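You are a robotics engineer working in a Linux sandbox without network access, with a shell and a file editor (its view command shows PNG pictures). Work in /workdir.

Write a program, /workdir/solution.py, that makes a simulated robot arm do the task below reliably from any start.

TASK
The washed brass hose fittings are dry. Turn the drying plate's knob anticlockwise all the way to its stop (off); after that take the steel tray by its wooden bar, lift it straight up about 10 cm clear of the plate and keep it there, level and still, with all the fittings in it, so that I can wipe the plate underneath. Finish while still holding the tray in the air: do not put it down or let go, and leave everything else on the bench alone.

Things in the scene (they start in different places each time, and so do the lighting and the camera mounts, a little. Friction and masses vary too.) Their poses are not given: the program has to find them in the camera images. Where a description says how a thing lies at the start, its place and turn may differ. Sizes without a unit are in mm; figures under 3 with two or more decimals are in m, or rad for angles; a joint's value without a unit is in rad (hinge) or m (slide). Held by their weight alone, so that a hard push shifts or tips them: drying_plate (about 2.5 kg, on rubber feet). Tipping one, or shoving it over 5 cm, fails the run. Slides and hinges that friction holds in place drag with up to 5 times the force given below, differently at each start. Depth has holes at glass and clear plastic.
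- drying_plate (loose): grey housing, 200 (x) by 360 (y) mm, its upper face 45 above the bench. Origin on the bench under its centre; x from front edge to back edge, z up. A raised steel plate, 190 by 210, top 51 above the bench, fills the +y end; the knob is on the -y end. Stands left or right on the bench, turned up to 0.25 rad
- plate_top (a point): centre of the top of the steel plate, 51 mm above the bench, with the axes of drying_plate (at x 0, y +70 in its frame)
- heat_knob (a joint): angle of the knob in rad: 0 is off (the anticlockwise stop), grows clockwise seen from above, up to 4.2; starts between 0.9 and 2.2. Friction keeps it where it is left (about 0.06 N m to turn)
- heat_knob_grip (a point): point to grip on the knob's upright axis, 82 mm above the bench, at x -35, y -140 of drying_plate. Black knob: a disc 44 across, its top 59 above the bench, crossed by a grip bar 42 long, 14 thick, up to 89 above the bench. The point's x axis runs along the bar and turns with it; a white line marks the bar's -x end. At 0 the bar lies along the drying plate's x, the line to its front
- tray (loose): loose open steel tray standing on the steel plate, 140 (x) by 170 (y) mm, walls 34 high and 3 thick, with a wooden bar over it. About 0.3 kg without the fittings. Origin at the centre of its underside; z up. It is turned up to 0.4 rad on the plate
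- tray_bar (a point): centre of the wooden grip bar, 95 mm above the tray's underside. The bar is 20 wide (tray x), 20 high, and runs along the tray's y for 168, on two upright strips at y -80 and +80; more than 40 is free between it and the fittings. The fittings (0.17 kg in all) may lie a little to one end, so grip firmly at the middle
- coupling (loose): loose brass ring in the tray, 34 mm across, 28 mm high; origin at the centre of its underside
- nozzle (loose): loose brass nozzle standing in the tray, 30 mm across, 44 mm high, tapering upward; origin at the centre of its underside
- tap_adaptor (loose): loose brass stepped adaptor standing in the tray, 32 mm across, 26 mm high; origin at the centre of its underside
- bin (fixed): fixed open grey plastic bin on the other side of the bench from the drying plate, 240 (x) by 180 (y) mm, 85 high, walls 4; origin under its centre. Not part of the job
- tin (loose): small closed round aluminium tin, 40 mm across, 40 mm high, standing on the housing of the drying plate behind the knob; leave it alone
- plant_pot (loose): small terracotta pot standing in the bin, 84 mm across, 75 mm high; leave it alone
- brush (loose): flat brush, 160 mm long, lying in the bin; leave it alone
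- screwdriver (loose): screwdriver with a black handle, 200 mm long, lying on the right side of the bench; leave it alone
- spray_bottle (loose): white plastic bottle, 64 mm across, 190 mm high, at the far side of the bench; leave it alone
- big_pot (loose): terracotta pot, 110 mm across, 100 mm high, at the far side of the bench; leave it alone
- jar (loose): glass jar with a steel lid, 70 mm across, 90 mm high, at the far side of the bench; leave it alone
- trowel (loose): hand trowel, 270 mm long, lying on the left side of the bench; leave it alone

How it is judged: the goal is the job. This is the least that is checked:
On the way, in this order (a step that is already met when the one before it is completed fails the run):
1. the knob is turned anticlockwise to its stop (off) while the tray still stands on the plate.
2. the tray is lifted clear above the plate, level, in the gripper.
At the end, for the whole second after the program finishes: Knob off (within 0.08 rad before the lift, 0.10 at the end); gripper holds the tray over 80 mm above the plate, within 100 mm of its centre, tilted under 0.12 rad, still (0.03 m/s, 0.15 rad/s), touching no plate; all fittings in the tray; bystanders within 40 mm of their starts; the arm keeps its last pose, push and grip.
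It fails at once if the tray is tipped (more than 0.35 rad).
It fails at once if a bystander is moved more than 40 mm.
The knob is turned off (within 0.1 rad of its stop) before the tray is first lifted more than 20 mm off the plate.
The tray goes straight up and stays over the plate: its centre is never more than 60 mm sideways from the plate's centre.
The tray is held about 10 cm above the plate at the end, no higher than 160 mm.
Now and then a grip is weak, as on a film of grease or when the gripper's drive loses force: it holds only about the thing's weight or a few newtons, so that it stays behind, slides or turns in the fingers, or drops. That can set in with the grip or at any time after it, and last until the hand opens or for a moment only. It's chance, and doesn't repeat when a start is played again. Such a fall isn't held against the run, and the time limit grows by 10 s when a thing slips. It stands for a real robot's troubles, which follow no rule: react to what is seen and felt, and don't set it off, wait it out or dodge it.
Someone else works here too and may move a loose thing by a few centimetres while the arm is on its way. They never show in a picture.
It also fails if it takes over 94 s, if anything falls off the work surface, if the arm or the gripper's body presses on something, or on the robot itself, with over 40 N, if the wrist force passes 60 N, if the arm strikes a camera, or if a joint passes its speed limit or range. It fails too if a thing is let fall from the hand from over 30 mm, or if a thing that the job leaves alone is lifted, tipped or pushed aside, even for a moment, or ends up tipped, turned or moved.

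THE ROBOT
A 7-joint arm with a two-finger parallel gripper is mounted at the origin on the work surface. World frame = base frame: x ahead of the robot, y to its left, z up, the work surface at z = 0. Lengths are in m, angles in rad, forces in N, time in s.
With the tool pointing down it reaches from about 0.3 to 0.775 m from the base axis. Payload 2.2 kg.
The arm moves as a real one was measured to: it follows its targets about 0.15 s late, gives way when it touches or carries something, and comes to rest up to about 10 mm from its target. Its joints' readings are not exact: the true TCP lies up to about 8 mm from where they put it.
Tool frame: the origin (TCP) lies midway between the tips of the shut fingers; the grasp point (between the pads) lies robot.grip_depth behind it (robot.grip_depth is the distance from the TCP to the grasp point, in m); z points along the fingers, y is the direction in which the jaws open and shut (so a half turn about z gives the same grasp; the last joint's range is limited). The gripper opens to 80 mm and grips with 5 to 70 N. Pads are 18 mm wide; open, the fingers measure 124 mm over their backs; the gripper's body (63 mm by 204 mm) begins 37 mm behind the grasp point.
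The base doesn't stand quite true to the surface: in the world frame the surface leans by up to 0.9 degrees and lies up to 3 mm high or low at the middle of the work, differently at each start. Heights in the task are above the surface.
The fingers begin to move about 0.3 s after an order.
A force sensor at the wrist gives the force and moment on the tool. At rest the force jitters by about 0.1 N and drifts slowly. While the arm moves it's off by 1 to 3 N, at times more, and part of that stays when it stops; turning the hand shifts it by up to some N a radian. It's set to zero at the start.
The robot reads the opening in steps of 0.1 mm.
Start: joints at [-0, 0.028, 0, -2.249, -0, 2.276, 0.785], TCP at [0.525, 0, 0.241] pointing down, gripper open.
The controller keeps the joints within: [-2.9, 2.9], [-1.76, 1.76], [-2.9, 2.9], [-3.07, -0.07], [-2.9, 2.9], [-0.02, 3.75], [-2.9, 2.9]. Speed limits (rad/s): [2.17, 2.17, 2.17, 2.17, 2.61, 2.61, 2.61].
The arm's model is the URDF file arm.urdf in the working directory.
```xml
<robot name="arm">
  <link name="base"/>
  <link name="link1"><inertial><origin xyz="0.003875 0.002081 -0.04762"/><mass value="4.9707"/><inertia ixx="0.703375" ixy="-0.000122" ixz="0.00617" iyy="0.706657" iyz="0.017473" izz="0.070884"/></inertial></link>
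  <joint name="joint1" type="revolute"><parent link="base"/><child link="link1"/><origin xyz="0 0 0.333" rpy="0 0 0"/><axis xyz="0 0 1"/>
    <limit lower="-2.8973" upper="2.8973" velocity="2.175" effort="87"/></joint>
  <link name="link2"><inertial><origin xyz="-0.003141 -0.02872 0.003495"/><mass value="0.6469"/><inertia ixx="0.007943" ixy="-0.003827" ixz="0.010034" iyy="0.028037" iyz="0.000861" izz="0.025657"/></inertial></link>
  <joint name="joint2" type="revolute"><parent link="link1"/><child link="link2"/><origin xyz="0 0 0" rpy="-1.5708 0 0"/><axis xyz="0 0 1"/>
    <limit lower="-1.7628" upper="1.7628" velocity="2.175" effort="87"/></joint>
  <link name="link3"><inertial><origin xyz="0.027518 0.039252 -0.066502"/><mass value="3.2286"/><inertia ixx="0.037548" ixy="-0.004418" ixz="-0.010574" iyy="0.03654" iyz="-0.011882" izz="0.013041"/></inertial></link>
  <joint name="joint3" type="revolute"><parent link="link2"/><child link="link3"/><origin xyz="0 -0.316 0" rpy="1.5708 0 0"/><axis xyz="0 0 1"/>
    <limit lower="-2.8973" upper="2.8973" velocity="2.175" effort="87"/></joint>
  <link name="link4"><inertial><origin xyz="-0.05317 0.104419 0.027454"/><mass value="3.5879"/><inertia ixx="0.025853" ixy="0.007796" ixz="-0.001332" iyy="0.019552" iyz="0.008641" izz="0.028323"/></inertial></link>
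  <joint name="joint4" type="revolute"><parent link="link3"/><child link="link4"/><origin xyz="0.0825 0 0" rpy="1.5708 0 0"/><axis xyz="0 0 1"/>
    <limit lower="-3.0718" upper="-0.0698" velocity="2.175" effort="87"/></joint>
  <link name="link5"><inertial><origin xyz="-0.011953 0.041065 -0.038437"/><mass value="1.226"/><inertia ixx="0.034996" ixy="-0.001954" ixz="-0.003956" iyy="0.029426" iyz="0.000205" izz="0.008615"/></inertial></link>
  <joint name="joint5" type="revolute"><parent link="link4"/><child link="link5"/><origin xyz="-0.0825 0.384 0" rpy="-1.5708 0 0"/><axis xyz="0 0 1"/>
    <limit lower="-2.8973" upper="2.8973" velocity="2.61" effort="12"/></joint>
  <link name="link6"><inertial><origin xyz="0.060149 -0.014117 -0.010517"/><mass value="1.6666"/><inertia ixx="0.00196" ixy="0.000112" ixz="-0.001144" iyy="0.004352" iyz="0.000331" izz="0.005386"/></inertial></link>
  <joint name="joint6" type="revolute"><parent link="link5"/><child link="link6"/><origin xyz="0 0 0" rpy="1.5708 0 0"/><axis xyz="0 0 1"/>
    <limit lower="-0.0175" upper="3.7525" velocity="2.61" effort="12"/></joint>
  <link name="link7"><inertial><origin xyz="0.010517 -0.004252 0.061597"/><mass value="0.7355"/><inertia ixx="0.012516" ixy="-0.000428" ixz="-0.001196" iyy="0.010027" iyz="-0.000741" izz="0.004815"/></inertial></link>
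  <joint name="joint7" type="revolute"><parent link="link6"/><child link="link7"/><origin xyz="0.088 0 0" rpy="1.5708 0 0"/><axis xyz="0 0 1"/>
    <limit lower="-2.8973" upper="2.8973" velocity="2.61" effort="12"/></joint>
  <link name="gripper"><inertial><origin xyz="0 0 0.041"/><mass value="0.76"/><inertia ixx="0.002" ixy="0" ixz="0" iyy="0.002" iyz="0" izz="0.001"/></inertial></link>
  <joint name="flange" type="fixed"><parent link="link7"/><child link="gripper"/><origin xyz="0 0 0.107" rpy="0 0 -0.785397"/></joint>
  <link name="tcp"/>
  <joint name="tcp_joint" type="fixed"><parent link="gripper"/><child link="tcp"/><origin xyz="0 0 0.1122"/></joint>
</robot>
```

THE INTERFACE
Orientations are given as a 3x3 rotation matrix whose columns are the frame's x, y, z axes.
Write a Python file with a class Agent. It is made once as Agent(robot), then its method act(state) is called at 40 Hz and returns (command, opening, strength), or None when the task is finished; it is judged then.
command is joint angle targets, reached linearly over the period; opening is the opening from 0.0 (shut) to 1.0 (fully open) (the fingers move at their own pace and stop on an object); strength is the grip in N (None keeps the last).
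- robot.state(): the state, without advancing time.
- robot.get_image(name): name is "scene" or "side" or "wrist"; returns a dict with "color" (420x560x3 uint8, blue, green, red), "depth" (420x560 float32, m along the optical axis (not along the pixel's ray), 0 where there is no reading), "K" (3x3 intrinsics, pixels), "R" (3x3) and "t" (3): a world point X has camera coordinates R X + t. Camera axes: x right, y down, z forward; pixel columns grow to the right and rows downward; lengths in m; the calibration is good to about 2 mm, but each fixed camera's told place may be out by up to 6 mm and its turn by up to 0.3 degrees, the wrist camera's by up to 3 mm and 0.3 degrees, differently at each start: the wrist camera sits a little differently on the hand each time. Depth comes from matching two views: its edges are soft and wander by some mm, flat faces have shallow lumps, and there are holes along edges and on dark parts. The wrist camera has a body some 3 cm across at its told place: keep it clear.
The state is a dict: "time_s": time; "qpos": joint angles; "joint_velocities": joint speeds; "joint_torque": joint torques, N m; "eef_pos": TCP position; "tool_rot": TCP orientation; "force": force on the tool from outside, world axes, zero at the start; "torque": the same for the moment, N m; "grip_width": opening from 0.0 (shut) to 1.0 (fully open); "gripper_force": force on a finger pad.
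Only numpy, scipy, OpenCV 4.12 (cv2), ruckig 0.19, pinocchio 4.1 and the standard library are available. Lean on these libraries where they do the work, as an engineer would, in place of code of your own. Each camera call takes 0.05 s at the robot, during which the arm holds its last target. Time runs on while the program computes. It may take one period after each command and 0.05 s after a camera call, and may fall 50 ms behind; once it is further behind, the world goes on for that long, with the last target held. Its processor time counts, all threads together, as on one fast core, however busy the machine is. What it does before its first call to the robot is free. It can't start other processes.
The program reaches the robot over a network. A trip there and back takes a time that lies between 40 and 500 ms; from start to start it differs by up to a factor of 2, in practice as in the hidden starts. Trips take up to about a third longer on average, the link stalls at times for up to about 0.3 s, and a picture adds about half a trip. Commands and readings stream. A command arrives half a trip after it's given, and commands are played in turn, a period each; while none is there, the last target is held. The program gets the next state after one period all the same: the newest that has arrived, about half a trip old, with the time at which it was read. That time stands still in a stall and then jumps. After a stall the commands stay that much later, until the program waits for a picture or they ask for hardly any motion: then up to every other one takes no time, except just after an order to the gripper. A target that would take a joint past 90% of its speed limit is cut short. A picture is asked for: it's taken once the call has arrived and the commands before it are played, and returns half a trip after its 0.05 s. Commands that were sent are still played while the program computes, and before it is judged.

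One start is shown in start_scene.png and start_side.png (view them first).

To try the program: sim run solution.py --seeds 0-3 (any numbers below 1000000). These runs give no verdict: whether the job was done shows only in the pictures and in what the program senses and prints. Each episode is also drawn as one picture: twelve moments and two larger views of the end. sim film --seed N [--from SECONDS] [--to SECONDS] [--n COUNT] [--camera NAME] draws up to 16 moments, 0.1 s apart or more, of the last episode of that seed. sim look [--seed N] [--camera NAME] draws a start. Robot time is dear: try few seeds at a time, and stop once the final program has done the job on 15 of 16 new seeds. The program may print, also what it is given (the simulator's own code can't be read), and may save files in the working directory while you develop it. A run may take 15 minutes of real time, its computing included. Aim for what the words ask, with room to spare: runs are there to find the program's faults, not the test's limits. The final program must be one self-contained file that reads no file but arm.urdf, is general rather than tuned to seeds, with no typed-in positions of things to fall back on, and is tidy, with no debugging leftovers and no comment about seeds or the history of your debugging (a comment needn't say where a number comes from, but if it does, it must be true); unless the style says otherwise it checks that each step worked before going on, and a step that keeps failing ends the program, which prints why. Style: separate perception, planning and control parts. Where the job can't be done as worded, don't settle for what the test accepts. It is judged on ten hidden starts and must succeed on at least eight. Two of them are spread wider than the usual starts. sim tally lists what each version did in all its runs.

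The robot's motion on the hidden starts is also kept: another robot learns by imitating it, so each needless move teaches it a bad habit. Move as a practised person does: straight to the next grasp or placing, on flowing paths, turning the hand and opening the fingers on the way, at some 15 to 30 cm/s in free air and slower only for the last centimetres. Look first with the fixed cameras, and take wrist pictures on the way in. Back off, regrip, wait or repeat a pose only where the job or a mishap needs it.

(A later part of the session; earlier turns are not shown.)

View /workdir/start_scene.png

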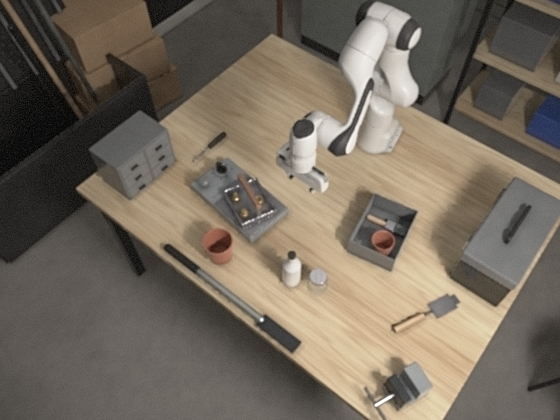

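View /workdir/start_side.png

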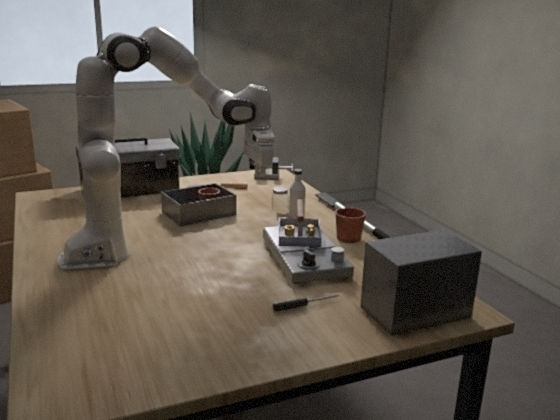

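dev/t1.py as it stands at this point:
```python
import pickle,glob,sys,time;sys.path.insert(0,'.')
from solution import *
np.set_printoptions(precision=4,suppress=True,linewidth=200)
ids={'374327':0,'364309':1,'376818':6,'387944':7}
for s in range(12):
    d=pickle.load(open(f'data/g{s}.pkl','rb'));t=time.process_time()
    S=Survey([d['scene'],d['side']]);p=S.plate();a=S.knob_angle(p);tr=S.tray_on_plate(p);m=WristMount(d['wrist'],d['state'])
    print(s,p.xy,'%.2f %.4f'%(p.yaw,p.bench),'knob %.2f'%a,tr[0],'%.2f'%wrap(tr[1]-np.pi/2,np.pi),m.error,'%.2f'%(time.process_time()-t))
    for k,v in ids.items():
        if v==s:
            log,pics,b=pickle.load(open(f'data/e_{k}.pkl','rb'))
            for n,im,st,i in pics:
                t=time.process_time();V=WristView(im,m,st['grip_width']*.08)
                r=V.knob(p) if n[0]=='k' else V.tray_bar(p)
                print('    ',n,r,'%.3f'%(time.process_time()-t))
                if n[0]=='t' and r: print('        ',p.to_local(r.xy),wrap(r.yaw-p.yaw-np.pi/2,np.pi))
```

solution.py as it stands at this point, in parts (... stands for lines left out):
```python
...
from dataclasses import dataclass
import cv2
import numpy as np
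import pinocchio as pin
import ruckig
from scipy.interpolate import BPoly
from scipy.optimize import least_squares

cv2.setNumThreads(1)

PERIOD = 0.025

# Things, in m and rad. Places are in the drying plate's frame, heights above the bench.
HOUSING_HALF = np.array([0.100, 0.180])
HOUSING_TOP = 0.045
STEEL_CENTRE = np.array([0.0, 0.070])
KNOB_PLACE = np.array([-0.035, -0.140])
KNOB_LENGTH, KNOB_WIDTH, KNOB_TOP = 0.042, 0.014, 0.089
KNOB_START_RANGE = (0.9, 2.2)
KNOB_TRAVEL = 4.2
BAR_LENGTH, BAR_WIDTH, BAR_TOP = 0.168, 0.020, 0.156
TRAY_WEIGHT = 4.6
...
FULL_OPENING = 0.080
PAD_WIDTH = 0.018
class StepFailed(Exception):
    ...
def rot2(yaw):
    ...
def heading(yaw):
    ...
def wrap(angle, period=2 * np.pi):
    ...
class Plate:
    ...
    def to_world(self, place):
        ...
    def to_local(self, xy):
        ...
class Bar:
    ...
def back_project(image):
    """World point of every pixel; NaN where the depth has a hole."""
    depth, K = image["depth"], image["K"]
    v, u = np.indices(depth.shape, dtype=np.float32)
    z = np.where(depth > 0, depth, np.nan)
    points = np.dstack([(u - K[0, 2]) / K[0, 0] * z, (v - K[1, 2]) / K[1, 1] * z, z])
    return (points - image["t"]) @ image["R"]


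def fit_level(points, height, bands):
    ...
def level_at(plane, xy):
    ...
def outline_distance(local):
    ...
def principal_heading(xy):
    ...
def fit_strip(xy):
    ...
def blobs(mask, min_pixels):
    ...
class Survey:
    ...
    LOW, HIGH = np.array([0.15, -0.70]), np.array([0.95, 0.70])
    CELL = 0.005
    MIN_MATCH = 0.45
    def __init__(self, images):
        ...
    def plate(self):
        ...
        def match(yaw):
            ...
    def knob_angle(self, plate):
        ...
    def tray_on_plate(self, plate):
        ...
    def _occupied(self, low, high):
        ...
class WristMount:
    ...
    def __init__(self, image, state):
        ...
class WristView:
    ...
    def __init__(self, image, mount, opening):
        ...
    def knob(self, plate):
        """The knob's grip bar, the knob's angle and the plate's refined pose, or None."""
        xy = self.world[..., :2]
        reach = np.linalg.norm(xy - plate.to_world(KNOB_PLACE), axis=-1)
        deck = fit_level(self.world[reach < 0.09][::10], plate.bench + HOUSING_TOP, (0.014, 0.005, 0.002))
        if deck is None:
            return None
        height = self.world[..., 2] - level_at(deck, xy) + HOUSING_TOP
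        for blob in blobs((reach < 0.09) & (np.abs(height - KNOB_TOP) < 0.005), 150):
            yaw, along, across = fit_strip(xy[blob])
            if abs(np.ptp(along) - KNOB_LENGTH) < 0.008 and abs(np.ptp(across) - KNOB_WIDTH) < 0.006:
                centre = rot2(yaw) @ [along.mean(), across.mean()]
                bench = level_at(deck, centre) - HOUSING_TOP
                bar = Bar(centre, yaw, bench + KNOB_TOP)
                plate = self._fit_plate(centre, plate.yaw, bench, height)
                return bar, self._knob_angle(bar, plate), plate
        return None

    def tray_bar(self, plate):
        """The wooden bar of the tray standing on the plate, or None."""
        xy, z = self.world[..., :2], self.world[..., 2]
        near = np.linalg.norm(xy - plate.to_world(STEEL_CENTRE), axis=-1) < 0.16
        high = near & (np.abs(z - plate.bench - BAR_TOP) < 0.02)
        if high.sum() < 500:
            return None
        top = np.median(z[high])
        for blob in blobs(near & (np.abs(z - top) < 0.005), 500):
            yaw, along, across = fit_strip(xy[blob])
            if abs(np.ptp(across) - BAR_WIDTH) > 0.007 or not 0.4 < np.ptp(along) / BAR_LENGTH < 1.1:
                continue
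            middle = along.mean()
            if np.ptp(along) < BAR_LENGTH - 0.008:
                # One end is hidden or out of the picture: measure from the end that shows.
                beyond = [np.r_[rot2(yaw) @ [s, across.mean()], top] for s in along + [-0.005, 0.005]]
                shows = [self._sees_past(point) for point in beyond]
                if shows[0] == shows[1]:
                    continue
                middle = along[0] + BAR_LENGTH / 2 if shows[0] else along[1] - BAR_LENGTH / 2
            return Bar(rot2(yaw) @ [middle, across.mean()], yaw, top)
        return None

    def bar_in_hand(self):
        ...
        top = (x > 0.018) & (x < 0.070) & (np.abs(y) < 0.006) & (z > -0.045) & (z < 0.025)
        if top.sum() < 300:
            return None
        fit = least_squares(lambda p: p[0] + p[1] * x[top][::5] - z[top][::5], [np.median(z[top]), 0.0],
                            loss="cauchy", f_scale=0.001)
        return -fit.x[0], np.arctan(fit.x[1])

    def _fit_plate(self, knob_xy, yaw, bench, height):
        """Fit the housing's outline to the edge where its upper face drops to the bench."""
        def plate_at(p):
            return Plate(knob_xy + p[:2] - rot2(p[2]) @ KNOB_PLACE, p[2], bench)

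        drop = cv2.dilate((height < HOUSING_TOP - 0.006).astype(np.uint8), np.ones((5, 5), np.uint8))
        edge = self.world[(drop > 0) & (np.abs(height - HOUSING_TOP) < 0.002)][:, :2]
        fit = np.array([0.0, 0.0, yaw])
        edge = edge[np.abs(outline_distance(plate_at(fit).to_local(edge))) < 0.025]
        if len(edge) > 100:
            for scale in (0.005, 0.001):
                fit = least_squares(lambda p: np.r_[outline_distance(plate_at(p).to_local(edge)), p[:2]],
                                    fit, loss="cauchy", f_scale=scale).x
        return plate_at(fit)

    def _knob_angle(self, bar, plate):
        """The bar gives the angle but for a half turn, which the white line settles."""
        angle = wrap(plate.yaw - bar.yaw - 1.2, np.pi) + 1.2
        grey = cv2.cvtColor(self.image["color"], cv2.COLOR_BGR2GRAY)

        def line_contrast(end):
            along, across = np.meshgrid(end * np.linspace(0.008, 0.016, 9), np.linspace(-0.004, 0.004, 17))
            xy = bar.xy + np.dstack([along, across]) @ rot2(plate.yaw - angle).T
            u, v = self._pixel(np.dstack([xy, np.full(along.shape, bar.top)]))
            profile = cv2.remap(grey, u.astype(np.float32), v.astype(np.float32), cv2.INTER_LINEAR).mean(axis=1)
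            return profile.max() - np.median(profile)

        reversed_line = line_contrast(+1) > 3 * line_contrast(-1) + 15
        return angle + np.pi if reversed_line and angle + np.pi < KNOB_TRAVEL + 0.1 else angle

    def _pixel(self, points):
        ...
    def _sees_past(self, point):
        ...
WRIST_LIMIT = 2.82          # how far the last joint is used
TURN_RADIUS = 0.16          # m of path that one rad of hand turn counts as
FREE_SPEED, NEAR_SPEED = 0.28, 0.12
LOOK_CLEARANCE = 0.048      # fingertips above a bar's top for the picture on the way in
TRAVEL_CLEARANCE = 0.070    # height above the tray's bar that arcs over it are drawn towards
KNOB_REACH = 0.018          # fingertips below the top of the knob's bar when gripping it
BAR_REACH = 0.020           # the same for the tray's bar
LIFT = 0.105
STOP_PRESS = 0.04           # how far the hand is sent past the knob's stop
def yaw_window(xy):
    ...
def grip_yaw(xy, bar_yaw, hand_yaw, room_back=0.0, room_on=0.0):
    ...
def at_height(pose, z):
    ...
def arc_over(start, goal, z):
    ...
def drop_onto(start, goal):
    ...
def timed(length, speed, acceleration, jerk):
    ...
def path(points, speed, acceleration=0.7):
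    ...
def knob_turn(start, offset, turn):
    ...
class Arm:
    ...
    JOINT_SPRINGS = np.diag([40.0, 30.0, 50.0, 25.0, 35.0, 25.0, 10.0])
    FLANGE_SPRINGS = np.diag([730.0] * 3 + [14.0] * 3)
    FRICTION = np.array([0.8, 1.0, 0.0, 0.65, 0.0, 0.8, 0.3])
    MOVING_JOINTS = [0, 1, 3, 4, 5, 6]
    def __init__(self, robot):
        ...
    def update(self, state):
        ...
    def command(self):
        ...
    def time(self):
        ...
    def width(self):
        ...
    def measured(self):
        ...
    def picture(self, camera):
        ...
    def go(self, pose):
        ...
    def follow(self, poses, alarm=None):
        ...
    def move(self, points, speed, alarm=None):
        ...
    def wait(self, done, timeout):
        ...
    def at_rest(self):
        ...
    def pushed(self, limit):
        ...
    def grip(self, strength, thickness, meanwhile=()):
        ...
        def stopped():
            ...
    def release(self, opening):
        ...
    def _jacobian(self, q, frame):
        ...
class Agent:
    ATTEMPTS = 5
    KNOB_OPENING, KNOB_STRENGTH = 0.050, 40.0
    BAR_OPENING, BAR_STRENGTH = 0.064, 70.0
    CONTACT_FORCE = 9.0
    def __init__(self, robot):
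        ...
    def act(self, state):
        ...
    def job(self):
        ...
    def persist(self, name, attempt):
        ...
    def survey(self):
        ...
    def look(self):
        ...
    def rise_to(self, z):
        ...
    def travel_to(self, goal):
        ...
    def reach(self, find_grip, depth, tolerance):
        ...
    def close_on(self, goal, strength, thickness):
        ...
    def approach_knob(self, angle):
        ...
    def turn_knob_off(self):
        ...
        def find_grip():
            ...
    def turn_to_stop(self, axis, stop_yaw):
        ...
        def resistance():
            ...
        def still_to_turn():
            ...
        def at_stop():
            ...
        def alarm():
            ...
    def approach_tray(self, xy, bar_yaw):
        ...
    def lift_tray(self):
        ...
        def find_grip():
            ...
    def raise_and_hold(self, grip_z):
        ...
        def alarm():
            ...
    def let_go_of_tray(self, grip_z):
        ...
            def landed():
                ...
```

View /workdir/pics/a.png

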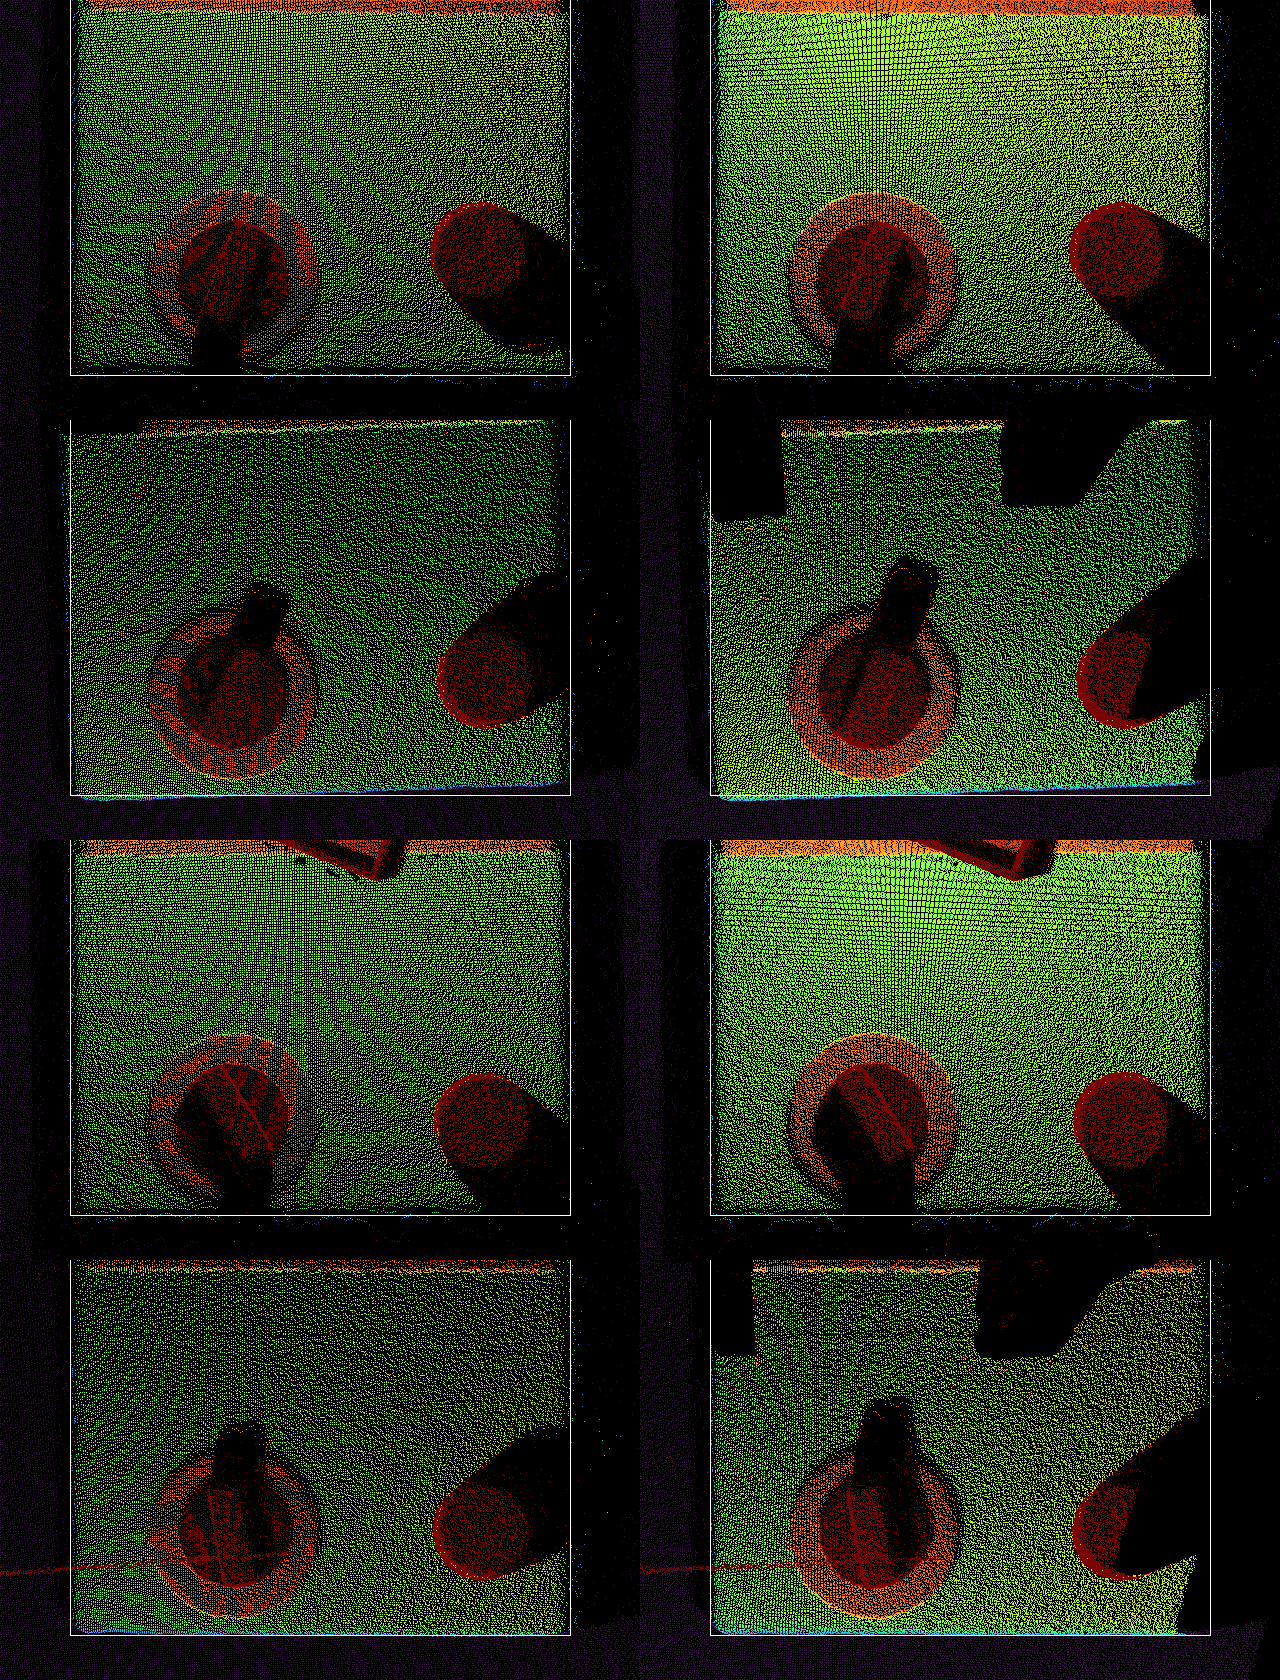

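```bash
cd /workdir; python - <<'E'
import pickle,numpy as np
log,pics,b=pickle.load(open('data/e_387944.pkl','rb'));d=pics[0][1]['depth'];print(d[-4:,5:60:8],d[:3,5:60:8])
s=open('/workdir/solution.py').read()
a=s.index("    def _fit_plate");b=s.index("    def _knob_angle")
s=s[:a]+'''    def _plate_yaw(self, knob_xy, yaw, height):
        """Turn the plate about the knob until its edges and the steel plate's step match the picture."""
        drop = cv2.dilate((height < HOUSING_TOP - 0.006).astype(np.uint8), np.ones((5, 5), np.uint8)) > 0
        flat = np.abs(height - HOUSING_TOP) < 0.0015
        step = np.abs(height - HOUSING_TOP - 0.003) < 0.001
        step &= cv2.dilate((np.abs(height - STEEL_TOP) < 0.001).astype(np.uint8), np.ones((5, 5), np.uint8)) > 0
        rim, step = (self.world[mask][:, :2] - knob_xy for mask in (drop & flat, step))
        half_x, half_y = HOUSING_HALF - HOUSING_ROUNDING
        lines = [(rim, 0, -half_x), (rim, 0, half_x), (rim, 1, -half_y), (step, 1, STEEL_EDGE)]

        def offsets(lines, yaw):
            return [points @ rot2(yaw)[:, axis] + KNOB_PLACE[axis] - place for points, axis, place in lines]

        def support(yaw):
            return np.exp(-(np.concatenate(offsets(lines, yaw)) / 0.003) ** 2).sum()

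        yaw = max(yaw + np.linspace(-0.4, 0.4, 81), key=support)
        lines = [(points[np.abs(off) < 0.005], axis, place)
                 for (points, axis, place), off in zip(lines, offsets(lines, yaw)) if np.sum(np.abs(off) < 0.005) > 40]
        if not lines:
            return None
        fit = least_squares(lambda p: np.concatenate([off - p[i + 1] for i, off in enumerate(offsets(lines, p[0]))]),
                            np.r_[yaw, np.zeros(len(lines))], loss="cauchy", f_scale=0.001)
        return fit.x[0]

'''+s[b:]
s=s.replace('''                bar = Bar(centre, yaw, bench + KNOB_TOP)
                plate = self._fit_plate(centre, plate.yaw, bench, height)
''','''                plate_yaw = self._plate_yaw(centre, plate.yaw, height)
                if plate_yaw is None:
                    return None
                bar = Bar(centre, yaw, bench + KNOB_TOP)
                plate = Plate(centre - rot2(plate_yaw) @ KNOB_PLACE, plate_yaw, bench)
''')
s=s.replace('''HOUSING_TOP = 0.045
''','''HOUSING_TOP, HOUSING_ROUNDING = 0.045, 0.003
STEEL_TOP, STEEL_EDGE = 0.051, -0.035
''')
s=s.replace('''        deck = fit_level(self.world[reach < 0.09][::10], plate.bench + HOUSING_TOP, (0.014, 0.005, 0.002))
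''','''        around = self.world[(reach < 0.09) & (np.abs(self.world[..., 2] - plate.bench - HOUSING_TOP) < 0.025)][::10]
        deck = fit_level(around, np.median(around[:, 2]), (0.004, 0.002, 0.001)) if len(around) else None
''')
s=s.replace('''    z = np.where(depth > 0, depth, np.nan)
''','''    z = np.full_like(depth, np.nan)
    z[2:-2, 2:-2] = np.where(depth > 0, depth, np.nan)[2:-2, 2:-2]
''').replace("NaN where the depth has a hole.","NaN at holes in the depth and along its unreliable border.")
s=s.replace("np.abs(z - plate.bench - BAR_TOP) < 0.02)","np.abs(z - plate.bench - BAR_TOP) < 0.025)")
open('/workdir/solution.py','w').write(s)
E
OMP_NUM_THREADS=1 OPENBLAS_NUM_THREADS=1 python dev/t1.py | sed 's/np.float64//g' | grep ' k[01]'
cat > dev/mk.py <<'E'
# builds a logging copy of the solution
s=open('/workdir/solution.py').read()
s+='''

import pickle
_A=Agent
class Agent(_A):
    def __init__(s,robot):
        super().__init__(robot);s.log=[];s.pics=[];pic=s.arm.picture
        def p(n):
            im=pic(n);s.pics.append((n,im,s.arm.state,len(s.log)));return im
        s.arm.picture=p
    def act(s,st):
        try: r=super().act(st)
        except Exception:
            import traceback;print(traceback.format_exc());r=None
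        a=s.arm;s.log.append((a.state,a.pose.copy(),a.target.copy(),a.opening))
        if r is None:
            i=int(abs(s.pics[0][1]['t'][0])*1e6);print('log',i)
            pickle.dump((s.log,s.pics,s.plate and vars(s.plate)),open('/workdir/data/r_%d.pkl'%i,'wb'))
        return r
'''
open('/workdir/dev/logged.py','w').write(s)
E
cat > dev/show.py <<'E'
import pickle,sys,numpy as np
np.set_printoptions(precision=1,suppress=True,linewidth=220)
log,pics,pl=pickle.load(open(f'data/r_{sys.argv[1]}.pkl','rb'));print(pl)
k=int(sys.argv[2]);a,b=(float(x) for x in sys.argv[3:5]) if len(sys.argv)>3 else (0,99)
P=[p[3] for p in pics]
for i,(st,p,q,op) in enumerate(log):
    if (i%k==0 or i in P) and a<=st['time_s']<=b:
        R=st['tool_rot'];y=(np.arctan2(R[1,0],R[0,0])-p[3]+np.pi)%(2*np.pi)-np.pi
        print('P' if i in P else ' ','%.2f'%st['time_s'],(p*1000).round().astype(int),'e',np.r_[st['eef_pos']-p[:3],y]*1000,'tilt',(R[:2,2]*1000).round(),'F',st['force'],'tz %.2f'%st['torque'][2],'w %.0f %.1f g %.0f'%(op*1000,st['grip_width']*80,st['gripper_force']))
E
python dev/mk.py; sim run dev/logged.py --seeds 0-1
```

```text
[[0.07381839 0.07330563 0.0727176  0.07275707 0.07262417 0.07340893
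  0.07499406]
 [0.07214624 0.0719284  0.06968736 0.07064333 0.07148456 0.07189561
  0.07185367]
 [0.06952913 0.06850947 0.06717637 0.06766757 0.06816933 0.0671832
  0.06719352]
 [0.06624747 0.06637582 0.0663182  0.06662785 0.06708956 0.06545057
  0.06626444]] [[0.22197498 0.22264501 0.22196837 0.22194114 0.22206415 0.22298488
  0.22262117]
 [0.22108737 0.22231738 0.22347727 0.22162558 0.22329108 0.22274505
  0.22226414]
 [0.22166811 0.22184993 0.22279361 0.22308542 0.22193573 0.22255659
  0.22306284]]
     k0 (Bar(xy=array([ 0.5104, -0.0067]), yaw=(0.9824323440326209), top=(0.09734412700486648)), (1.9284068668787488), Plate(xy=array([0.5765, 0.1216]), yaw=(-0.23075344267842324), bench=(0.008344127004866489))) 0.043
     k1 (Bar(xy=array([ 0.5103, -0.0053]), yaw=(0.9822160210254264), top=(0.09724577850158365)), (1.9314508977495295), Plate(xy=array([0.5761, 0.1231]), yaw=(-0.22792573481483727), bench=(0.008245778501583659))) 0.032
     k0 (Bar(xy=array([ 0.4549, -0.4325]), yaw=(1.3605261721223862), top=(0.09675491739129924)), (2.015912478546773), Plate(xy=array([ 0.4564, -0.2882]), yaw=(0.2348459970793664), bench=(0.00775491739129925))) 0.028
     k1 (Bar(xy=array([ 0.4551, -0.4318]), yaw=(1.36463419456669), top=(0.09670183013833847)), (2.01399921147686), Plate(xy=array([ 0.4562, -0.2875]), yaw=(0.23704075245375708), bench=(0.0077018301383384655))) 0.028
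     k0 (Bar(xy=array([ 0.5082, -0.0079]), yaw=(2.07093818153831), top=(0.0990209269593558)), (1.0204085180549016), Plate(xy=array([0.5502, 0.1302]), yaw=(-0.050245953996581806), bench=(0.01002092695935581))) 0.029
     k1 (Bar(xy=array([ 0.5078, -0.0068]), yaw=(2.068079419699412), top=(0.09887450879316881)), (1.0234358556303211), Plate(xy=array([0.5498, 0.1312]), yaw=(-0.05007737826005972), bench=(0.009874508793168812))) 0.031
     k0 (Bar(xy=array([ 0.3914, -0.3466]), yaw=(1.6282546262412703), top=(0.08986780611609413)), (1.388873768163826), Plate(xy=array([ 0.4435, -0.212 ]), yaw=(-0.12446425918469667), bench=(0.0008678061160941261))) 0.026
     k1 (Bar(xy=array([ 0.3919, -0.3457]), yaw=(1.6252133878811148), top=(0.08988627925190448)), (1.391906234820827), Plate(xy=array([ 0.444 , -0.2112]), yaw=(-0.1244730308878514), bench=(0.0008862792519044801))) 0.027
seed 0: ran (16.1 s, 0.14 s of it while the program computed)
  peaks (forces smoothed over 0.04 s; joint_speed as a share of its limit): {'wrist_N': 11.89, 'joint_speed': 0.59}
  printed:
    7.4 s: the knob is at its stop (0.21 N m).
    14.7 s: the tray is held 107 mm above the plate.
    log 374327
seed 1: ran (17.52 s, 0.09 s of it while the program computed)
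  peaks (forces smoothed over 0.04 s; joint_speed as a share of its limit): {'wrist_N': 8.85, 'joint_speed': 0.54}
  printed:
    8.8 s: the knob is at its stop (0.20 N m).
    16.1 s: the tray is held 105 mm above the plate.
    log 364309
seed 0 drawn, picture: /workdir/pics/film_18_0.png
seed 1 drawn, picture: /workdir/pics/film_18_1.png
2 run
```

View /workdir/pics/film_18_0.png

```bash
cd /workdir; python dev/show.py 374327 4
```

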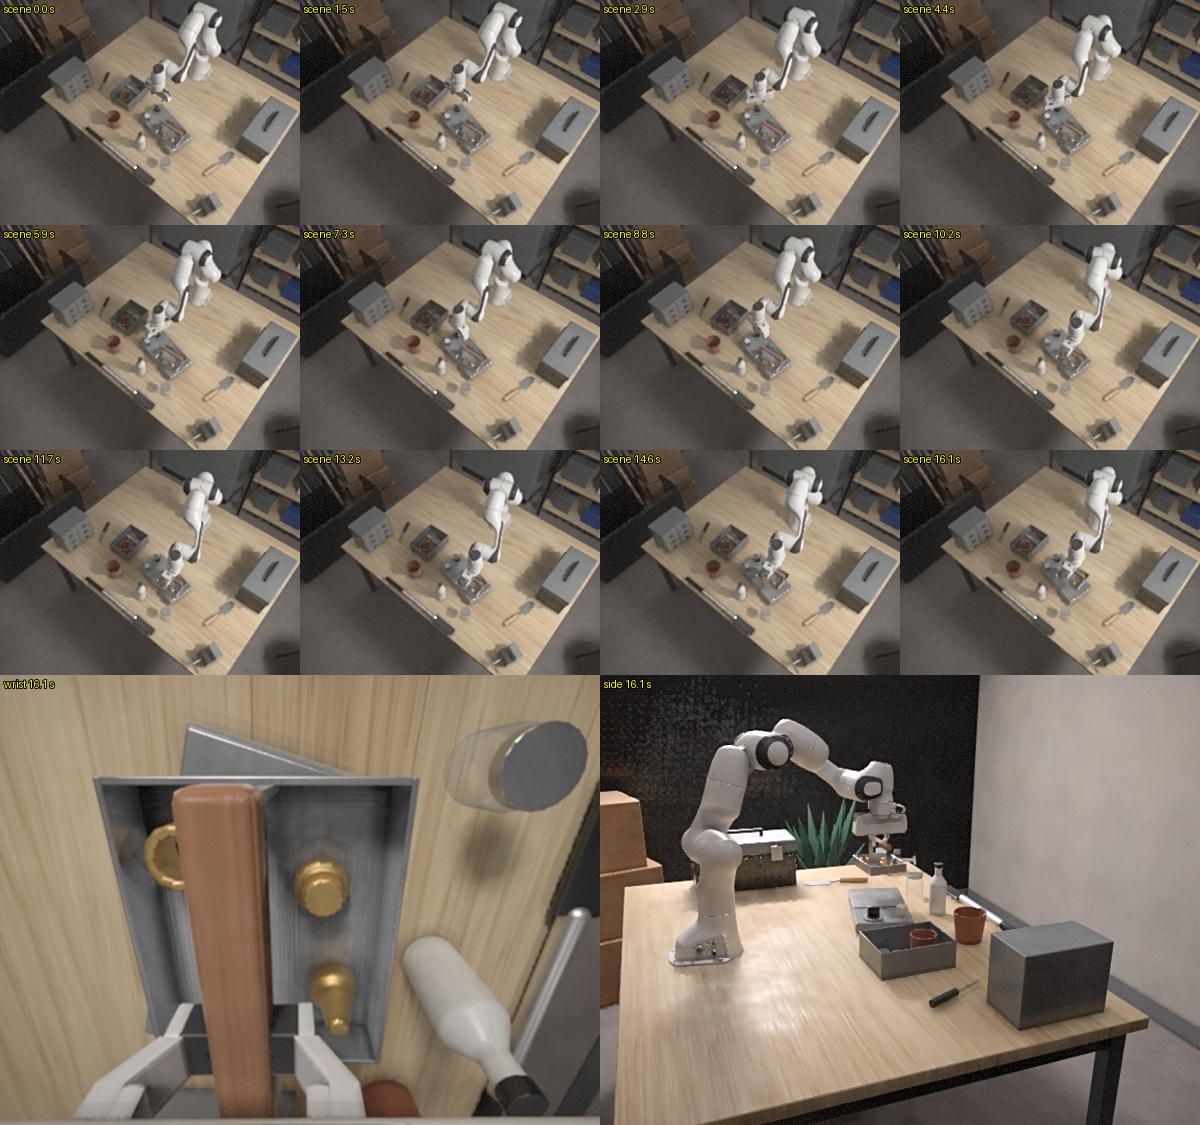

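```text
{'xy': array([0.6, 0.1]), 'yaw': np.float64(-0.22767950796675737), 'bench': np.float64(0.008066367589301335)}
P 0.99 [524   0 241   0] e [-0. -0. -0. -0.] tilt [-2.  0.] F [-0.  0.  0.] tz 0.01 w 50 80.0 g 0
  1.09 [524   0 241   7] e [ 0.2  0.1  0.  -6.9] tilt [-2. -0.] F [0.  0.1 0. ] tz -0.00 w 50 80.0 g 0
  1.18 [523   0 240  41] e [  1.2   0.3   0.5 -40.6] tilt [-2. -0.] F [ 0.  -0.1 -0.1] tz -0.01 w 50 80.0 g 0
  1.27 [521  -1 239 116] e [   3.3    0.8    1.7 -115.6] tilt [-2.  0.] F [ 0.1 -0.   0.2] tz -0.00 w 50 80.0 g 0
  1.38 [518  -2 236 233] e [   6.2    1.6    3.8 -232.7] tilt [-3. -0.] F [-0.   0.2 -0. ] tz -0.00 w 50 80.0 g 0
  1.49 [513  -3 231 384] e [   9.8    2.7    8.1 -372.2] tilt [-5. -0.] F [0.2 0.3 0.1] tz -0.01 w 50 79.6 g 0
  1.57 [509  -4 223 546] e [  13.6    3.9   15.6 -509.3] tilt [-7.  0.] F [-0.5  0.1  0.1] tz -0.02 w 50 74.6 g 0
  1.68 [504  -5 210 698] e [  16.1    4.9   26.  -583.4] tilt [-9. -0.] F [-0.7  0.3  0. ] tz -0.01 w 50 63.6 g 0
  1.79 [501  -6 191 820] e [  16.6    5.1   40.2 -588.1] tilt [-11.   0.] F [-1.8  0.7 -0.1] tz -0.01 w 50 53.2 g 0
  1.88 [499  -6 171 889] e [  14.7    4.    55.  -531.1] tilt [-12.   0.] F [-1.4 -0.1  0.3] tz 0.02 w 50 50.4 g 0
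  1.98 [498  -6 155 914] e [  10.     2.4   62.5 -406.3] tilt [-13.   0.] F [-2.5 -0.6  0.6] tz 0.05 w 50 50.1 g 0
  2.08 [498  -6 145 919] e [   3.7    1.2   60.  -267. ] tilt [-12.   0.] F [-3.8 -0.6  1. ] tz 0.05 w 50 50.0 g 0
  2.19 [498  -6 141 919] e [  -1.9    0.6   44.2 -140.8] tilt [-10.   0.] F [-5.1 -0.6  0.3] tz 0.05 w 50 50.0 g 0
  2.29 [498  -6 141 919] e [ -4.7   0.4  23.9 -67. ] tilt [-10.   0.] F [-4.1 -0.5 -0.1] tz 0.06 w 50 50.0 g 0
P 2.66 [498  -6 141 919] e [-2.2  0.3 -5.5 -3.6] tilt [-3.  0.] F [-4.7 -1.2  0.2] tz 0.06 w 50 50.0 g 0
  2.73 [498  -6 141 921] e [-2.   0.3 -4.7 -3.8] tilt [-2.  0.] F [-4.5 -1.1 -0.3] tz 0.05 w 50 50.0 g 0
  2.83 [500  -6 137 930] e [ -3.6   0.2  -1.2 -12.4] tilt [-2.  0.] F [-4.6 -1.2 -0.1] tz 0.05 w 50 50.0 g 0
  2.92 [504  -6 129 949] e [ -7.4  -0.2   6.7 -31.4] tilt [-2.  0.] F [-4.5 -1.2 -0.2] tz 0.05 w 50 50.0 g 0
  3.01 [507  -6 118 968] e [-10.9  -0.4  17.6 -49.4] tilt [-2.  0.] F [-4.7 -1.3  0. ] tz 0.05 w 50 50.0 g 0
  3.12 [509  -6 107 979] e [-12.9  -0.6  29.3 -57.3] tilt [-1.  0.] F [-4.6 -1.1 -0.2] tz 0.02 w 50 50.0 g 0
  3.23 [510  -6  95 984] e [-12.6  -0.6  40.4 -52.3] tilt [0. 0.] F [-5.  -1.8  0.9] tz 0.05 w 50 50.0 g 0
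  3.33 [510  -6  85 985] e [ -9.9  -0.7  44.1 -36.4] tilt [ 1. -0.] F [-4.6 -1.7  0.6] tz 0.05 w 50 50.0 g 0
  3.42 [510  -6  80 985] e [ -7.6  -0.7  38.5 -22.7] tilt [-0.  0.] F [-5.2 -1.4  1. ] tz 0.05 w 50 50.0 g 0
  3.52 [510  -6  79 985] e [ -5.6  -0.8  25.2 -12.1] tilt [-3.  0.] F [-4.2 -1.4 -0.6] tz 0.05 w 50 50.0 g 0
P 3.89 [510  -6  79 985] e [-1.2 -0.8 -3.9 -2.4] tilt [-4.  0.] F [-4.9 -1.4 -0.6] tz 0.04 w 0 50.0 g 0
  4.00 [511  -5  79 985] e [-0.1 -1.  -3.1 -2.4] tilt [-2.  0.] F [-5.1 -1.2 -0.1] tz 0.05 w 0 50.0 g 0
  4.10 [511  -4  79 986] e [-0.5 -2.4 -2.7 -3.5] tilt [-1.  0.] F [-5.  -1.4  0. ] tz 0.04 w 0 50.0 g 0
  4.20 [512  -3  79 987] e [-0.8 -3.  -2.6 -4.1] tilt [-1.  0.] F [-5.  -1.3  0. ] tz 0.06 w 0 50.0 g 0
  4.29 [512  -3  79 987] e [-0.8 -3.  -2.6 -4.1] tilt [-1.  0.] F [-5.1 -1.3 -0. ] tz 0.05 w 0 50.0 g 0
  4.40 [512  -3  79 987] e [-0.7 -2.9 -2.6 -4. ] tilt [-1.  0.] F [-5.3 -1.4  0.1] tz 0.05 w 0 50.0 g 0
  4.49 [512  -3  79 987] e [-0.4 -2.1 -2.3 -2.6] tilt [-0.  0.] F [-5.  -1.2 -0.2] tz 0.05 w 0 47.3 g 0
  4.60 [512  -3  79 987] e [-0.1 -1.2 -2.2 -0.6] tilt [0. 0.] F [-4.8 -1.2 -0. ] tz 0.04 w 0 37.6 g 0
  4.69 [512  -3  79 987] e [-0.1 -1.  -2.2 -0.2] tilt [0. 0.] F [-5.1 -1.5  0. ] tz 0.05 w 0 28.6 g 0
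  4.80 [512  -3  79 987] e [-0.1 -1.  -2.2 -0.2] tilt [0. 0.] F [-4.9 -1.5 -0.1] tz 0.05 w 0 17.9 g 0
  4.90 [512  -3  79 987] e [-0.5 -0.5 -2.2  0.6] tilt [-1.  0.] F [-10.4  -1.6   6. ] tz -0.18 w 0 13.7 g 40
  4.98 [512  -3  79 988] e [-0.5 -0.4 -2.2 -1. ] tilt [-1.  0.] F [-10.5  -1.5   5.2] tz -0.19 w 0 13.7 g 40
  5.08 [ 512   -3   79 1000] e [ -0.5  -0.5  -2.2 -12.7] tilt [-1.  0.] F [-10.6  -1.7   5.3] tz -0.18 w 0 13.7 g 40
  5.20 [ 512   -3   79 1032] e [ -0.5  -0.5  -2.2 -44.3] tilt [-0.  0.] F [-10.7  -1.7   5.1] tz -0.19 w 0 13.7 g 40
  5.28 [ 512   -3   79 1092] e [  -0.5   -0.5   -2.2 -104.4] tilt [-1.  0.] F [-10.6  -1.7   5.2] tz -0.18 w 0 13.7 g 40
  5.40 [ 512   -3   79 1182] e [  -0.4   -0.6   -2.2 -194.1] tilt [-1.  0.] F [-10.7  -1.6   5.2] tz -0.20 w 0 13.7 g 40
  5.49 [ 512   -3   79 1298] e [  -0.3   -0.6   -2.2 -302.2] tilt [-1.  0.] F [-10.8  -1.8   5.7] tz -0.26 w 0 13.7 g 40
  5.59 [ 511   -3   79 1431] e [  -0.2   -0.6   -2.2 -405. ] tilt [-1.  0.] F [-12.3  -1.    6.2] tz -0.28 w 0 13.7 g 40
  5.70 [ 511   -3   79 1570] e [  -0.2   -0.6   -2.2 -481.8] tilt [-1.  0.] F [-13.1  -1.2   8.2] tz -0.25 w 0 13.7 g 40
  5.79 [ 511   -3   79 1710] e [  -0.2   -0.6   -2.2 -543.2] tilt [-1.  0.] F [-13.5  -2.    9. ] tz -0.26 w 0 13.7 g 40
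  5.90 [ 511   -3   79 1850] e [  -0.3   -0.4   -2.2 -564.5] tilt [-1.  0.] F [-14.   -2.7   9. ] tz -0.27 w 0 13.7 g 40
  6.00 [ 511   -3   79 1990] e [  -0.4   -0.4   -2.2 -578.2] tilt [-1.  0.] F [-13.4  -1.8   8.9] tz -0.26 w 0 13.7 g 40
  6.10 [ 511   -3   79 2130] e [  -0.5   -0.4   -2.2 -583.7] tilt [-1.  0.] F [-14.1  -2.5   8.5] tz -0.24 w 0 13.7 g 40
  6.20 [ 511   -3   79 2270] e [  -0.7   -0.3   -2.2 -585.9] tilt [-1.  0.] F [-14.7  -4.    8.3] tz -0.25 w 0 13.7 g 40
  6.29 [ 511   -3   79 2410] e [  -0.8   -0.2   -2.2 -598.5] tilt [-2.  0.] F [-15.3  -5.9   8.3] tz -0.24 w 0 13.7 g 40
  6.40 [ 511   -4   79 2549] e [  -1.    -0.1   -2.2 -585.8] tilt [-2.  0.] F [-14.6  -7.1   7. ] tz -0.25 w 0 13.7 g 40
  6.48 [ 511   -4   79 2678] e [  -1.1   -0.1   -2.2 -598.3] tilt [-2.  0.] F [-14.8  -8.8   7.4] tz -0.24 w 0 13.7 g 40
  6.60 [ 511   -4   79 2787] e [  -1.3   -0.2   -2.2 -551.4] tilt [-2.  0.] F [-14.1  -9.7   7.2] tz -0.25 w 0 13.7 g 40
  6.69 [ 511   -4   79 2869] e [  -1.4   -0.2   -2.2 -507.6] tilt [-2.  0.] F [-12.1  -9.8   7.7] tz -0.25 w 0 13.7 g 40
  6.78 [ 511   -4   79 2920] e [  -1.5   -0.3   -2.2 -434.5] tilt [-3.  0.] F [-13.3 -10.9   7. ] tz -0.23 w 0 13.7 g 40
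  6.90 [ 511   -4   79 2945] e [  -1.7   -0.5   -2.2 -311.1] tilt [-3. -0.] F [-12.8 -11.2   8.3] tz -0.26 w 0 13.7 g 40
  6.99 [ 511   -4   79 2953] e [  -1.7   -0.7   -2.2 -218.9] tilt [-3. -0.] F [-11.7 -11.7   7.4] tz -0.24 w 0 13.7 g 40
  7.10 [ 511   -4   79 2954] e [  -1.8   -0.8   -2.2 -127.9] tilt [-3. -0.] F [-11.4 -11.6   7.5] tz -0.24 w 0 13.7 g 40
  7.18 [ 511   -4   79 2954] e [ -1.8  -0.8  -2.2 -79.1] tilt [-3. -0.] F [-11.5 -11.8   7.4] tz -0.24 w 0 13.7 g 40
  7.30 [ 511   -4   79 2954] e [ -1.8  -0.9  -2.2 -39.5] tilt [-3. -0.] F [-11.1 -12.3   6.9] tz -0.24 w 0 13.7 g 40
  7.38 [ 511   -4   79 2954] e [ -1.8  -0.9  -2.2 -26.5] tilt [-3. -0.] F [-11.  -12.3   7.2] tz -0.35 w 0 13.7 g 40
  7.49 [ 511   -4   79 2954] e [ -1.8  -0.9  -2.2 -22.3] tilt [-3. -0.] F [-11.  -12.3   7.1] tz -0.43 w 64 13.7 g 40
  7.60 [ 511   -4   79 2954] e [ -1.8  -0.9  -2.2 -21.8] tilt [-3. -0.] F [-11.  -12.4   7.1] tz -0.44 w 64 13.7 g 40
  7.70 [ 511   -4   79 2954] e [ -1.8  -0.9  -2.2 -21.7] tilt [-3. -0.] F [-10.9 -12.4   7.1] tz -0.45 w 64 13.7 g 40
  7.79 [ 511   -4   79 2954] e [ -1.8  -0.9  -2.2 -21.7] tilt [-3. -0.] F [-10.8 -12.3   6.9] tz -0.45 w 64 13.7 g 40
  7.88 [ 511   -4   79 2954] e [ -1.8  -0.9  -2.2 -21.8] tilt [-3. -0.] F [-10.9 -12.5   7.1] tz -0.45 w 64 13.7 g 40
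  8.00 [ 511   -4   79 2954] e [ -1.9  -0.9  -2.3 -17.2] tilt [-3. -0.] F [ -3.1 -10.1  -0.3] tz 0.05 w 64 15.9 g 0
  8.10 [ 511   -4   80 2954] e [-1.7 -0.8 -2.8 -8.1] tilt [-3. -0.] F [-2.8 -9.9  0.1] tz 0.04 w 64 24.5 g 0
  8.19 [ 511   -4   84 2954] e [-1.7 -0.8 -6.9 -4.5] tilt [-3. -0.] F [ -2.9 -10.    0.1] tz 0.03 w 64 33.4 g 0
  8.29 [ 511   -4   94 2953] e [ -1.8  -0.9 -17.4  -2.4] tilt [-3. -0.] F [ -2.9 -10.2  -0.1] tz 0.03 w 64 43.3 g 0
  8.39 [ 511   -3  112 2948] e [ -2.2  -1.7 -34.8   3.8] tilt [-3. -0.] F [ -3.1 -10.4   0. ] tz 0.02 w 64 53.3 g 0
  8.50 [ 513    1  135 2924] e [ -3.4  -5.2 -57.7  28.5] tilt [-2. -0.] F [ -3.  -10.1  -0.4] tz 0.04 w 64 62.3 g 0
  8.59 [ 517    9  159 2864] e [ -6.4 -13.9 -78.7  88.3] tilt [ 2. -0.] F [ -3.  -10.3  -1.5] tz 0.02 w 64 63.8 g 0
  8.69 [ 524   22  177 2774] e [-11.6 -27.1 -88.1 178.5] tilt [ 1. -0.] F [ -3.4 -10.6  -1.7] tz 0.02 w 64 64.0 g 0
  8.78 [ 531   38  191 2667] e [-16.7 -41.8 -85.2 283.6] tilt [ 3. -0.] F [ -1.6 -10.6  -1.6] tz 0.06 w 64 64.0 g 0
  8.89 [ 540   55  202 2553] e [-20.3 -53.8 -67.2 371. ] tilt [ 6. -0.] F [ -3.5 -12.3  -0.6] tz 0.05 w 64 64.0 g 0
  8.99 [ 548   72  209 2435] e [-24.5 -60.8 -47.  435.5] tilt [9. 0.] F [ -3.8 -12.2   2.1] tz 0.05 w 64 64.0 g 0
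  9.09 [ 557   89  215 2315] e [-29.5 -63.  -30.4 477.4] tilt [11.  1.] F [ -4.9 -11.4   1.9] tz 0.04 w 64 64.0 g 0
  9.20 [ 566  107  219 2193] e [-32.9 -61.8 -19.5 494. ] tilt [12.  1.] F [ -3.4 -10.4  -0.4] tz 0.04 w 64 64.0 g 0
  9.29 [ 574  125  222 2071] e [-36.4 -64.  -14.1 516.8] tilt [12.  2.] F [-4.6 -9.5 -0.5] tz 0.04 w 64 64.0 g 0
  9.40 [ 583  143  223 1948] e [-37.1 -63.5  -8.1 514.7] tilt [13.  3.] F [-6.6 -9.1  1.6] tz 0.04 w 64 64.0 g 0
  9.45 [ 592  160  223 1827] e [-41.6 -72.5  -5.7 576.5] tilt [13.  3.] F [-5.3 -8.6  1.1] tz 0.04 w 64 64.0 g 0
  9.59 [ 600  176  221 1721] e [-36.9 -63.3   0.3 512.2] tilt [13.  3.] F [-4.2 -8.4  0.9] tz 0.04 w 64 64.0 g 0
  9.68 [ 605  187  219 1643] e [-34.7 -58.7   4.4 483. ] tilt [12.  4.] F [-4.8 -6.4  1.1] tz 0.01 w 64 64.0 g 0
  9.80 [ 608  194  216 1597] e [-30.2 -49.8   7.6 415. ] tilt [10.  4.] F [-6.5 -6.8  0.2] tz 0.06 w 64 64.0 g 0
  9.89 [ 610  196  213 1583] e [-24.2 -39.   10.8 327.4] tilt [10.  4.] F [-7.4 -6.5 -0.4] tz 0.06 w 64 64.0 g 0
  10.00 [ 610  196  212 1583] e [-16.3 -21.8  10.8 212.7] tilt [11.  5.] F [-6.3 -3.9 -0.3] tz 0.05 w 64 64.0 g 0
P 10.40 [ 610  196  212 1583] e [-0.9  1.4 -3.6 14.2] tilt [3. 2.] F [-6.5 -4.2 -0.2] tz 0.06 w 64 64.0 g 0
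  10.48 [ 610  196  212 1583] e [-0.2  1.3 -2.9  8.7] tilt [4. 2.] F [-6.  -4.4  0.1] tz 0.06 w 64 64.0 g 0
  10.57 [ 609  196  209 1587] e [0.8 1.4 0.5 2.2] tilt [5. 3.] F [-6.5 -4.5  0.2] tz 0.05 w 64 64.0 g 0
  10.68 [ 608  196  201 1597] e [ 2.   1.2  8.6 -8.9] tilt [6. 3.] F [-6.4 -4.3  0.1] tz 0.08 w 64 64.0 g 0
  10.78 [ 607  196  190 1607] e [  3.1   1.   20.  -19.3] tilt [6. 3.] F [-6.5 -4.5  0.1] tz 0.05 w 64 64.0 g 0
  10.88 [ 606  196  178 1613] e [  3.7   0.9  31.7 -25.5] tilt [5. 3.] F [-6.3 -4.3  0.7] tz 0.07 w 64 64.0 g 0
  10.97 [ 606  196  166 1616] e [  2.8   0.5  41.1 -28.3] tilt [1. 1.] F [-6.  -4.   0.8] tz 0.04 w 64 64.0 g 0
  11.08 [ 606  196  155 1617] e [ -0.1  -0.5  41.5 -20.8] tilt [-5. -0.] F [-6.4 -4.9 -0. ] tz 0.06 w 64 64.0 g 0
  11.17 [ 606  196  148 1617] e [ -1.7  -1.   37.  -13.8] tilt [-7. -1.] F [-7.6 -3.9 -0.1] tz 0.06 w 64 64.0 g 0
  11.28 [ 606  196  147 1617] e [-2.8 -1.1 23.9 -7.1] tilt [-8. -1.] F [-7.  -4.4  0.4] tz 0.06 w 64 64.0 g 0
P 11.67 [ 606  196  147 1617] e [-1.7 -0.6 -3.8 -1.7] tilt [-3.  0.] F [-6.5 -4.7  0.7] tz 0.06 w 0 64.0 g 0
  11.69 [ 606  196  147 1617] e [-1.5 -0.5 -3.8 -2. ] tilt [-3.  0.] F [-6.3 -4.6  0.5] tz 0.06 w 0 64.0 g 0
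  11.80 [ 607  196  147 1623] e [-2.1 -0.  -3.7 -7.8] tilt [-2.  1.] F [-6.3 -4.5  0.2] tz 0.07 w 0 64.0 g 0
  11.91 [ 607  196  147 1628] e [ -2.6   0.4  -3.7 -12.4] tilt [-2.  1.] F [-6.4 -4.5  0.3] tz 0.07 w 0 64.0 g 0
  12.01 [ 607  196  147 1628] e [ -2.6   0.4  -3.7 -12.4] tilt [-2.  1.] F [-6.3 -4.6 -0. ] tz 0.06 w 0 64.0 g 0
  12.10 [ 607  196  147 1628] e [ -2.6   0.4  -3.7 -10.6] tilt [-2.  1.] F [-6.4 -4.6 -0.1] tz 0.07 w 0 64.0 g 0
  12.20 [ 607  196  147 1628] e [-2.2  0.5 -3.3 -5.8] tilt [-1.  1.] F [-6.3 -4.7  0.2] tz 0.06 w 0 62.9 g 0
  12.28 [ 607  196  147 1628] e [-1.8  0.6 -2.9 -3.3] tilt [0. 1.] F [-6.5 -4.4  0. ] tz 0.07 w 0 57.1 g 0
  12.40 [ 607  196  147 1628] e [-1.7  0.7 -2.7 -1.5] tilt [1. 2.] F [-6.6 -4.4  0.1] tz 0.08 w 0 45.1 g 0
  12.50 [ 607  196  147 1628] e [-1.6  0.7 -2.7 -1. ] tilt [1. 2.] F [-6.4 -4.4  0.1] tz 0.07 w 0 35.2 g 0
  12.61 [ 607  196  147 1628] e [-1.6  0.7 -2.7 -0.7] tilt [1. 2.] F [-6.5 -4.5  0.1] tz 0.07 w 0 24.4 g 0
  12.71 [ 607  196  147 1628] e [-1.5  0.7 -2.6 -0.8] tilt [1. 2.] F [-6.9 -4.7 -1. ] tz 0.05 w 0 19.5 g 70
  12.81 [ 607  196  147 1628] e [-1.6  0.7 -2.8 -0.7] tilt [1. 2.] F [-6.4 -4.2 -1.5] tz 0.06 w 0 19.5 g 70
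  12.91 [ 607  196  149 1628] e [-1.5  0.7 -4.4 -0.7] tilt [1. 2.] F [-6.7 -4.6 -1.4] tz 0.05 w 0 19.5 g 70
  13.01 [ 607  196  154 1628] e [-1.5  0.7 -9.4 -0.8] tilt [1. 2.] F [-6.5 -4.6 -1.4] tz 0.06 w 0 19.5 g 70
  13.11 [ 607  196  163 1628] e [ -1.5   0.7 -18.4  -0.7] tilt [1. 2.] F [-6.7 -4.6 -1.6] tz 0.06 w 0 19.5 g 70
  13.21 [ 607  196  175 1628] e [ -1.2   0.8 -30.8  -0.7] tilt [2. 2.] F [-6.5 -4.5 -4.4] tz 0.07 w 0 19.5 g 70
  13.31 [ 607  196  190 1628] e [ -0.1   1.1 -44.1  -0.7] tilt [4. 3.] F [-6.3 -4.5 -5.3] tz 0.07 w 0 19.5 g 70
  13.38 [ 607  196  205 1628] e [  0.7   1.5 -55.6  -0.5] tilt [3. 2.] F [-6.3 -4.5 -5.9] tz 0.07 w 0 19.5 g 70
  13.49 [ 607  196  220 1628] e [  2.3   1.9 -59.7  -0.6] tilt [2. 2.] F [-7.  -4.1 -5.6] tz 0.06 w 0 19.5 g 70
  13.61 [ 607  196  233 1628] e [  3.3   2.2 -55.4  -0.5] tilt [4. 2.] F [-6.4 -4.2 -5.3] tz 0.05 w 0 19.5 g 70
  13.70 [ 607  196  243 1628] e [  3.2   2.2 -49.8  -0.5] tilt [5. 3.] F [-6.2 -4.6 -4.5] tz 0.07 w 0 19.5 g 70
  13.80 [ 607  196  249 1628] e [  2.5   2.  -39.4  -0.4] tilt [5. 3.] F [-7.  -5.6 -3.4] tz 0.08 w 0 19.5 g 70
  13.91 [ 607  196  251 1628] e [  1.7   1.7 -25.7  -0.5] tilt [5. 3.] F [-6.8 -5.1 -3.8] tz 0.07 w 0 19.5 g 70
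  14.00 [ 607  196  252 1628] e [  1.2   1.6 -14.5  -0.4] tilt [4. 2.] F [-6.7 -4.  -2.9] tz 0.04 w 0 19.5 g 70
P 14.38 [ 607  196  252 1628] e [-0.4  1.  -0.6 -0.4] tilt [-1.  1.] F [-6.4 -4.6 -4.3] tz 0.06 w 0 19.5 g 70
P 14.71 [ 607  196  252 1628] e [-0.5  1.  -0.6 -0.4] tilt [-1.  1.] F [-6.3 -4.5 -4.4] tz 0.05 w 0 19.5 g 70
```

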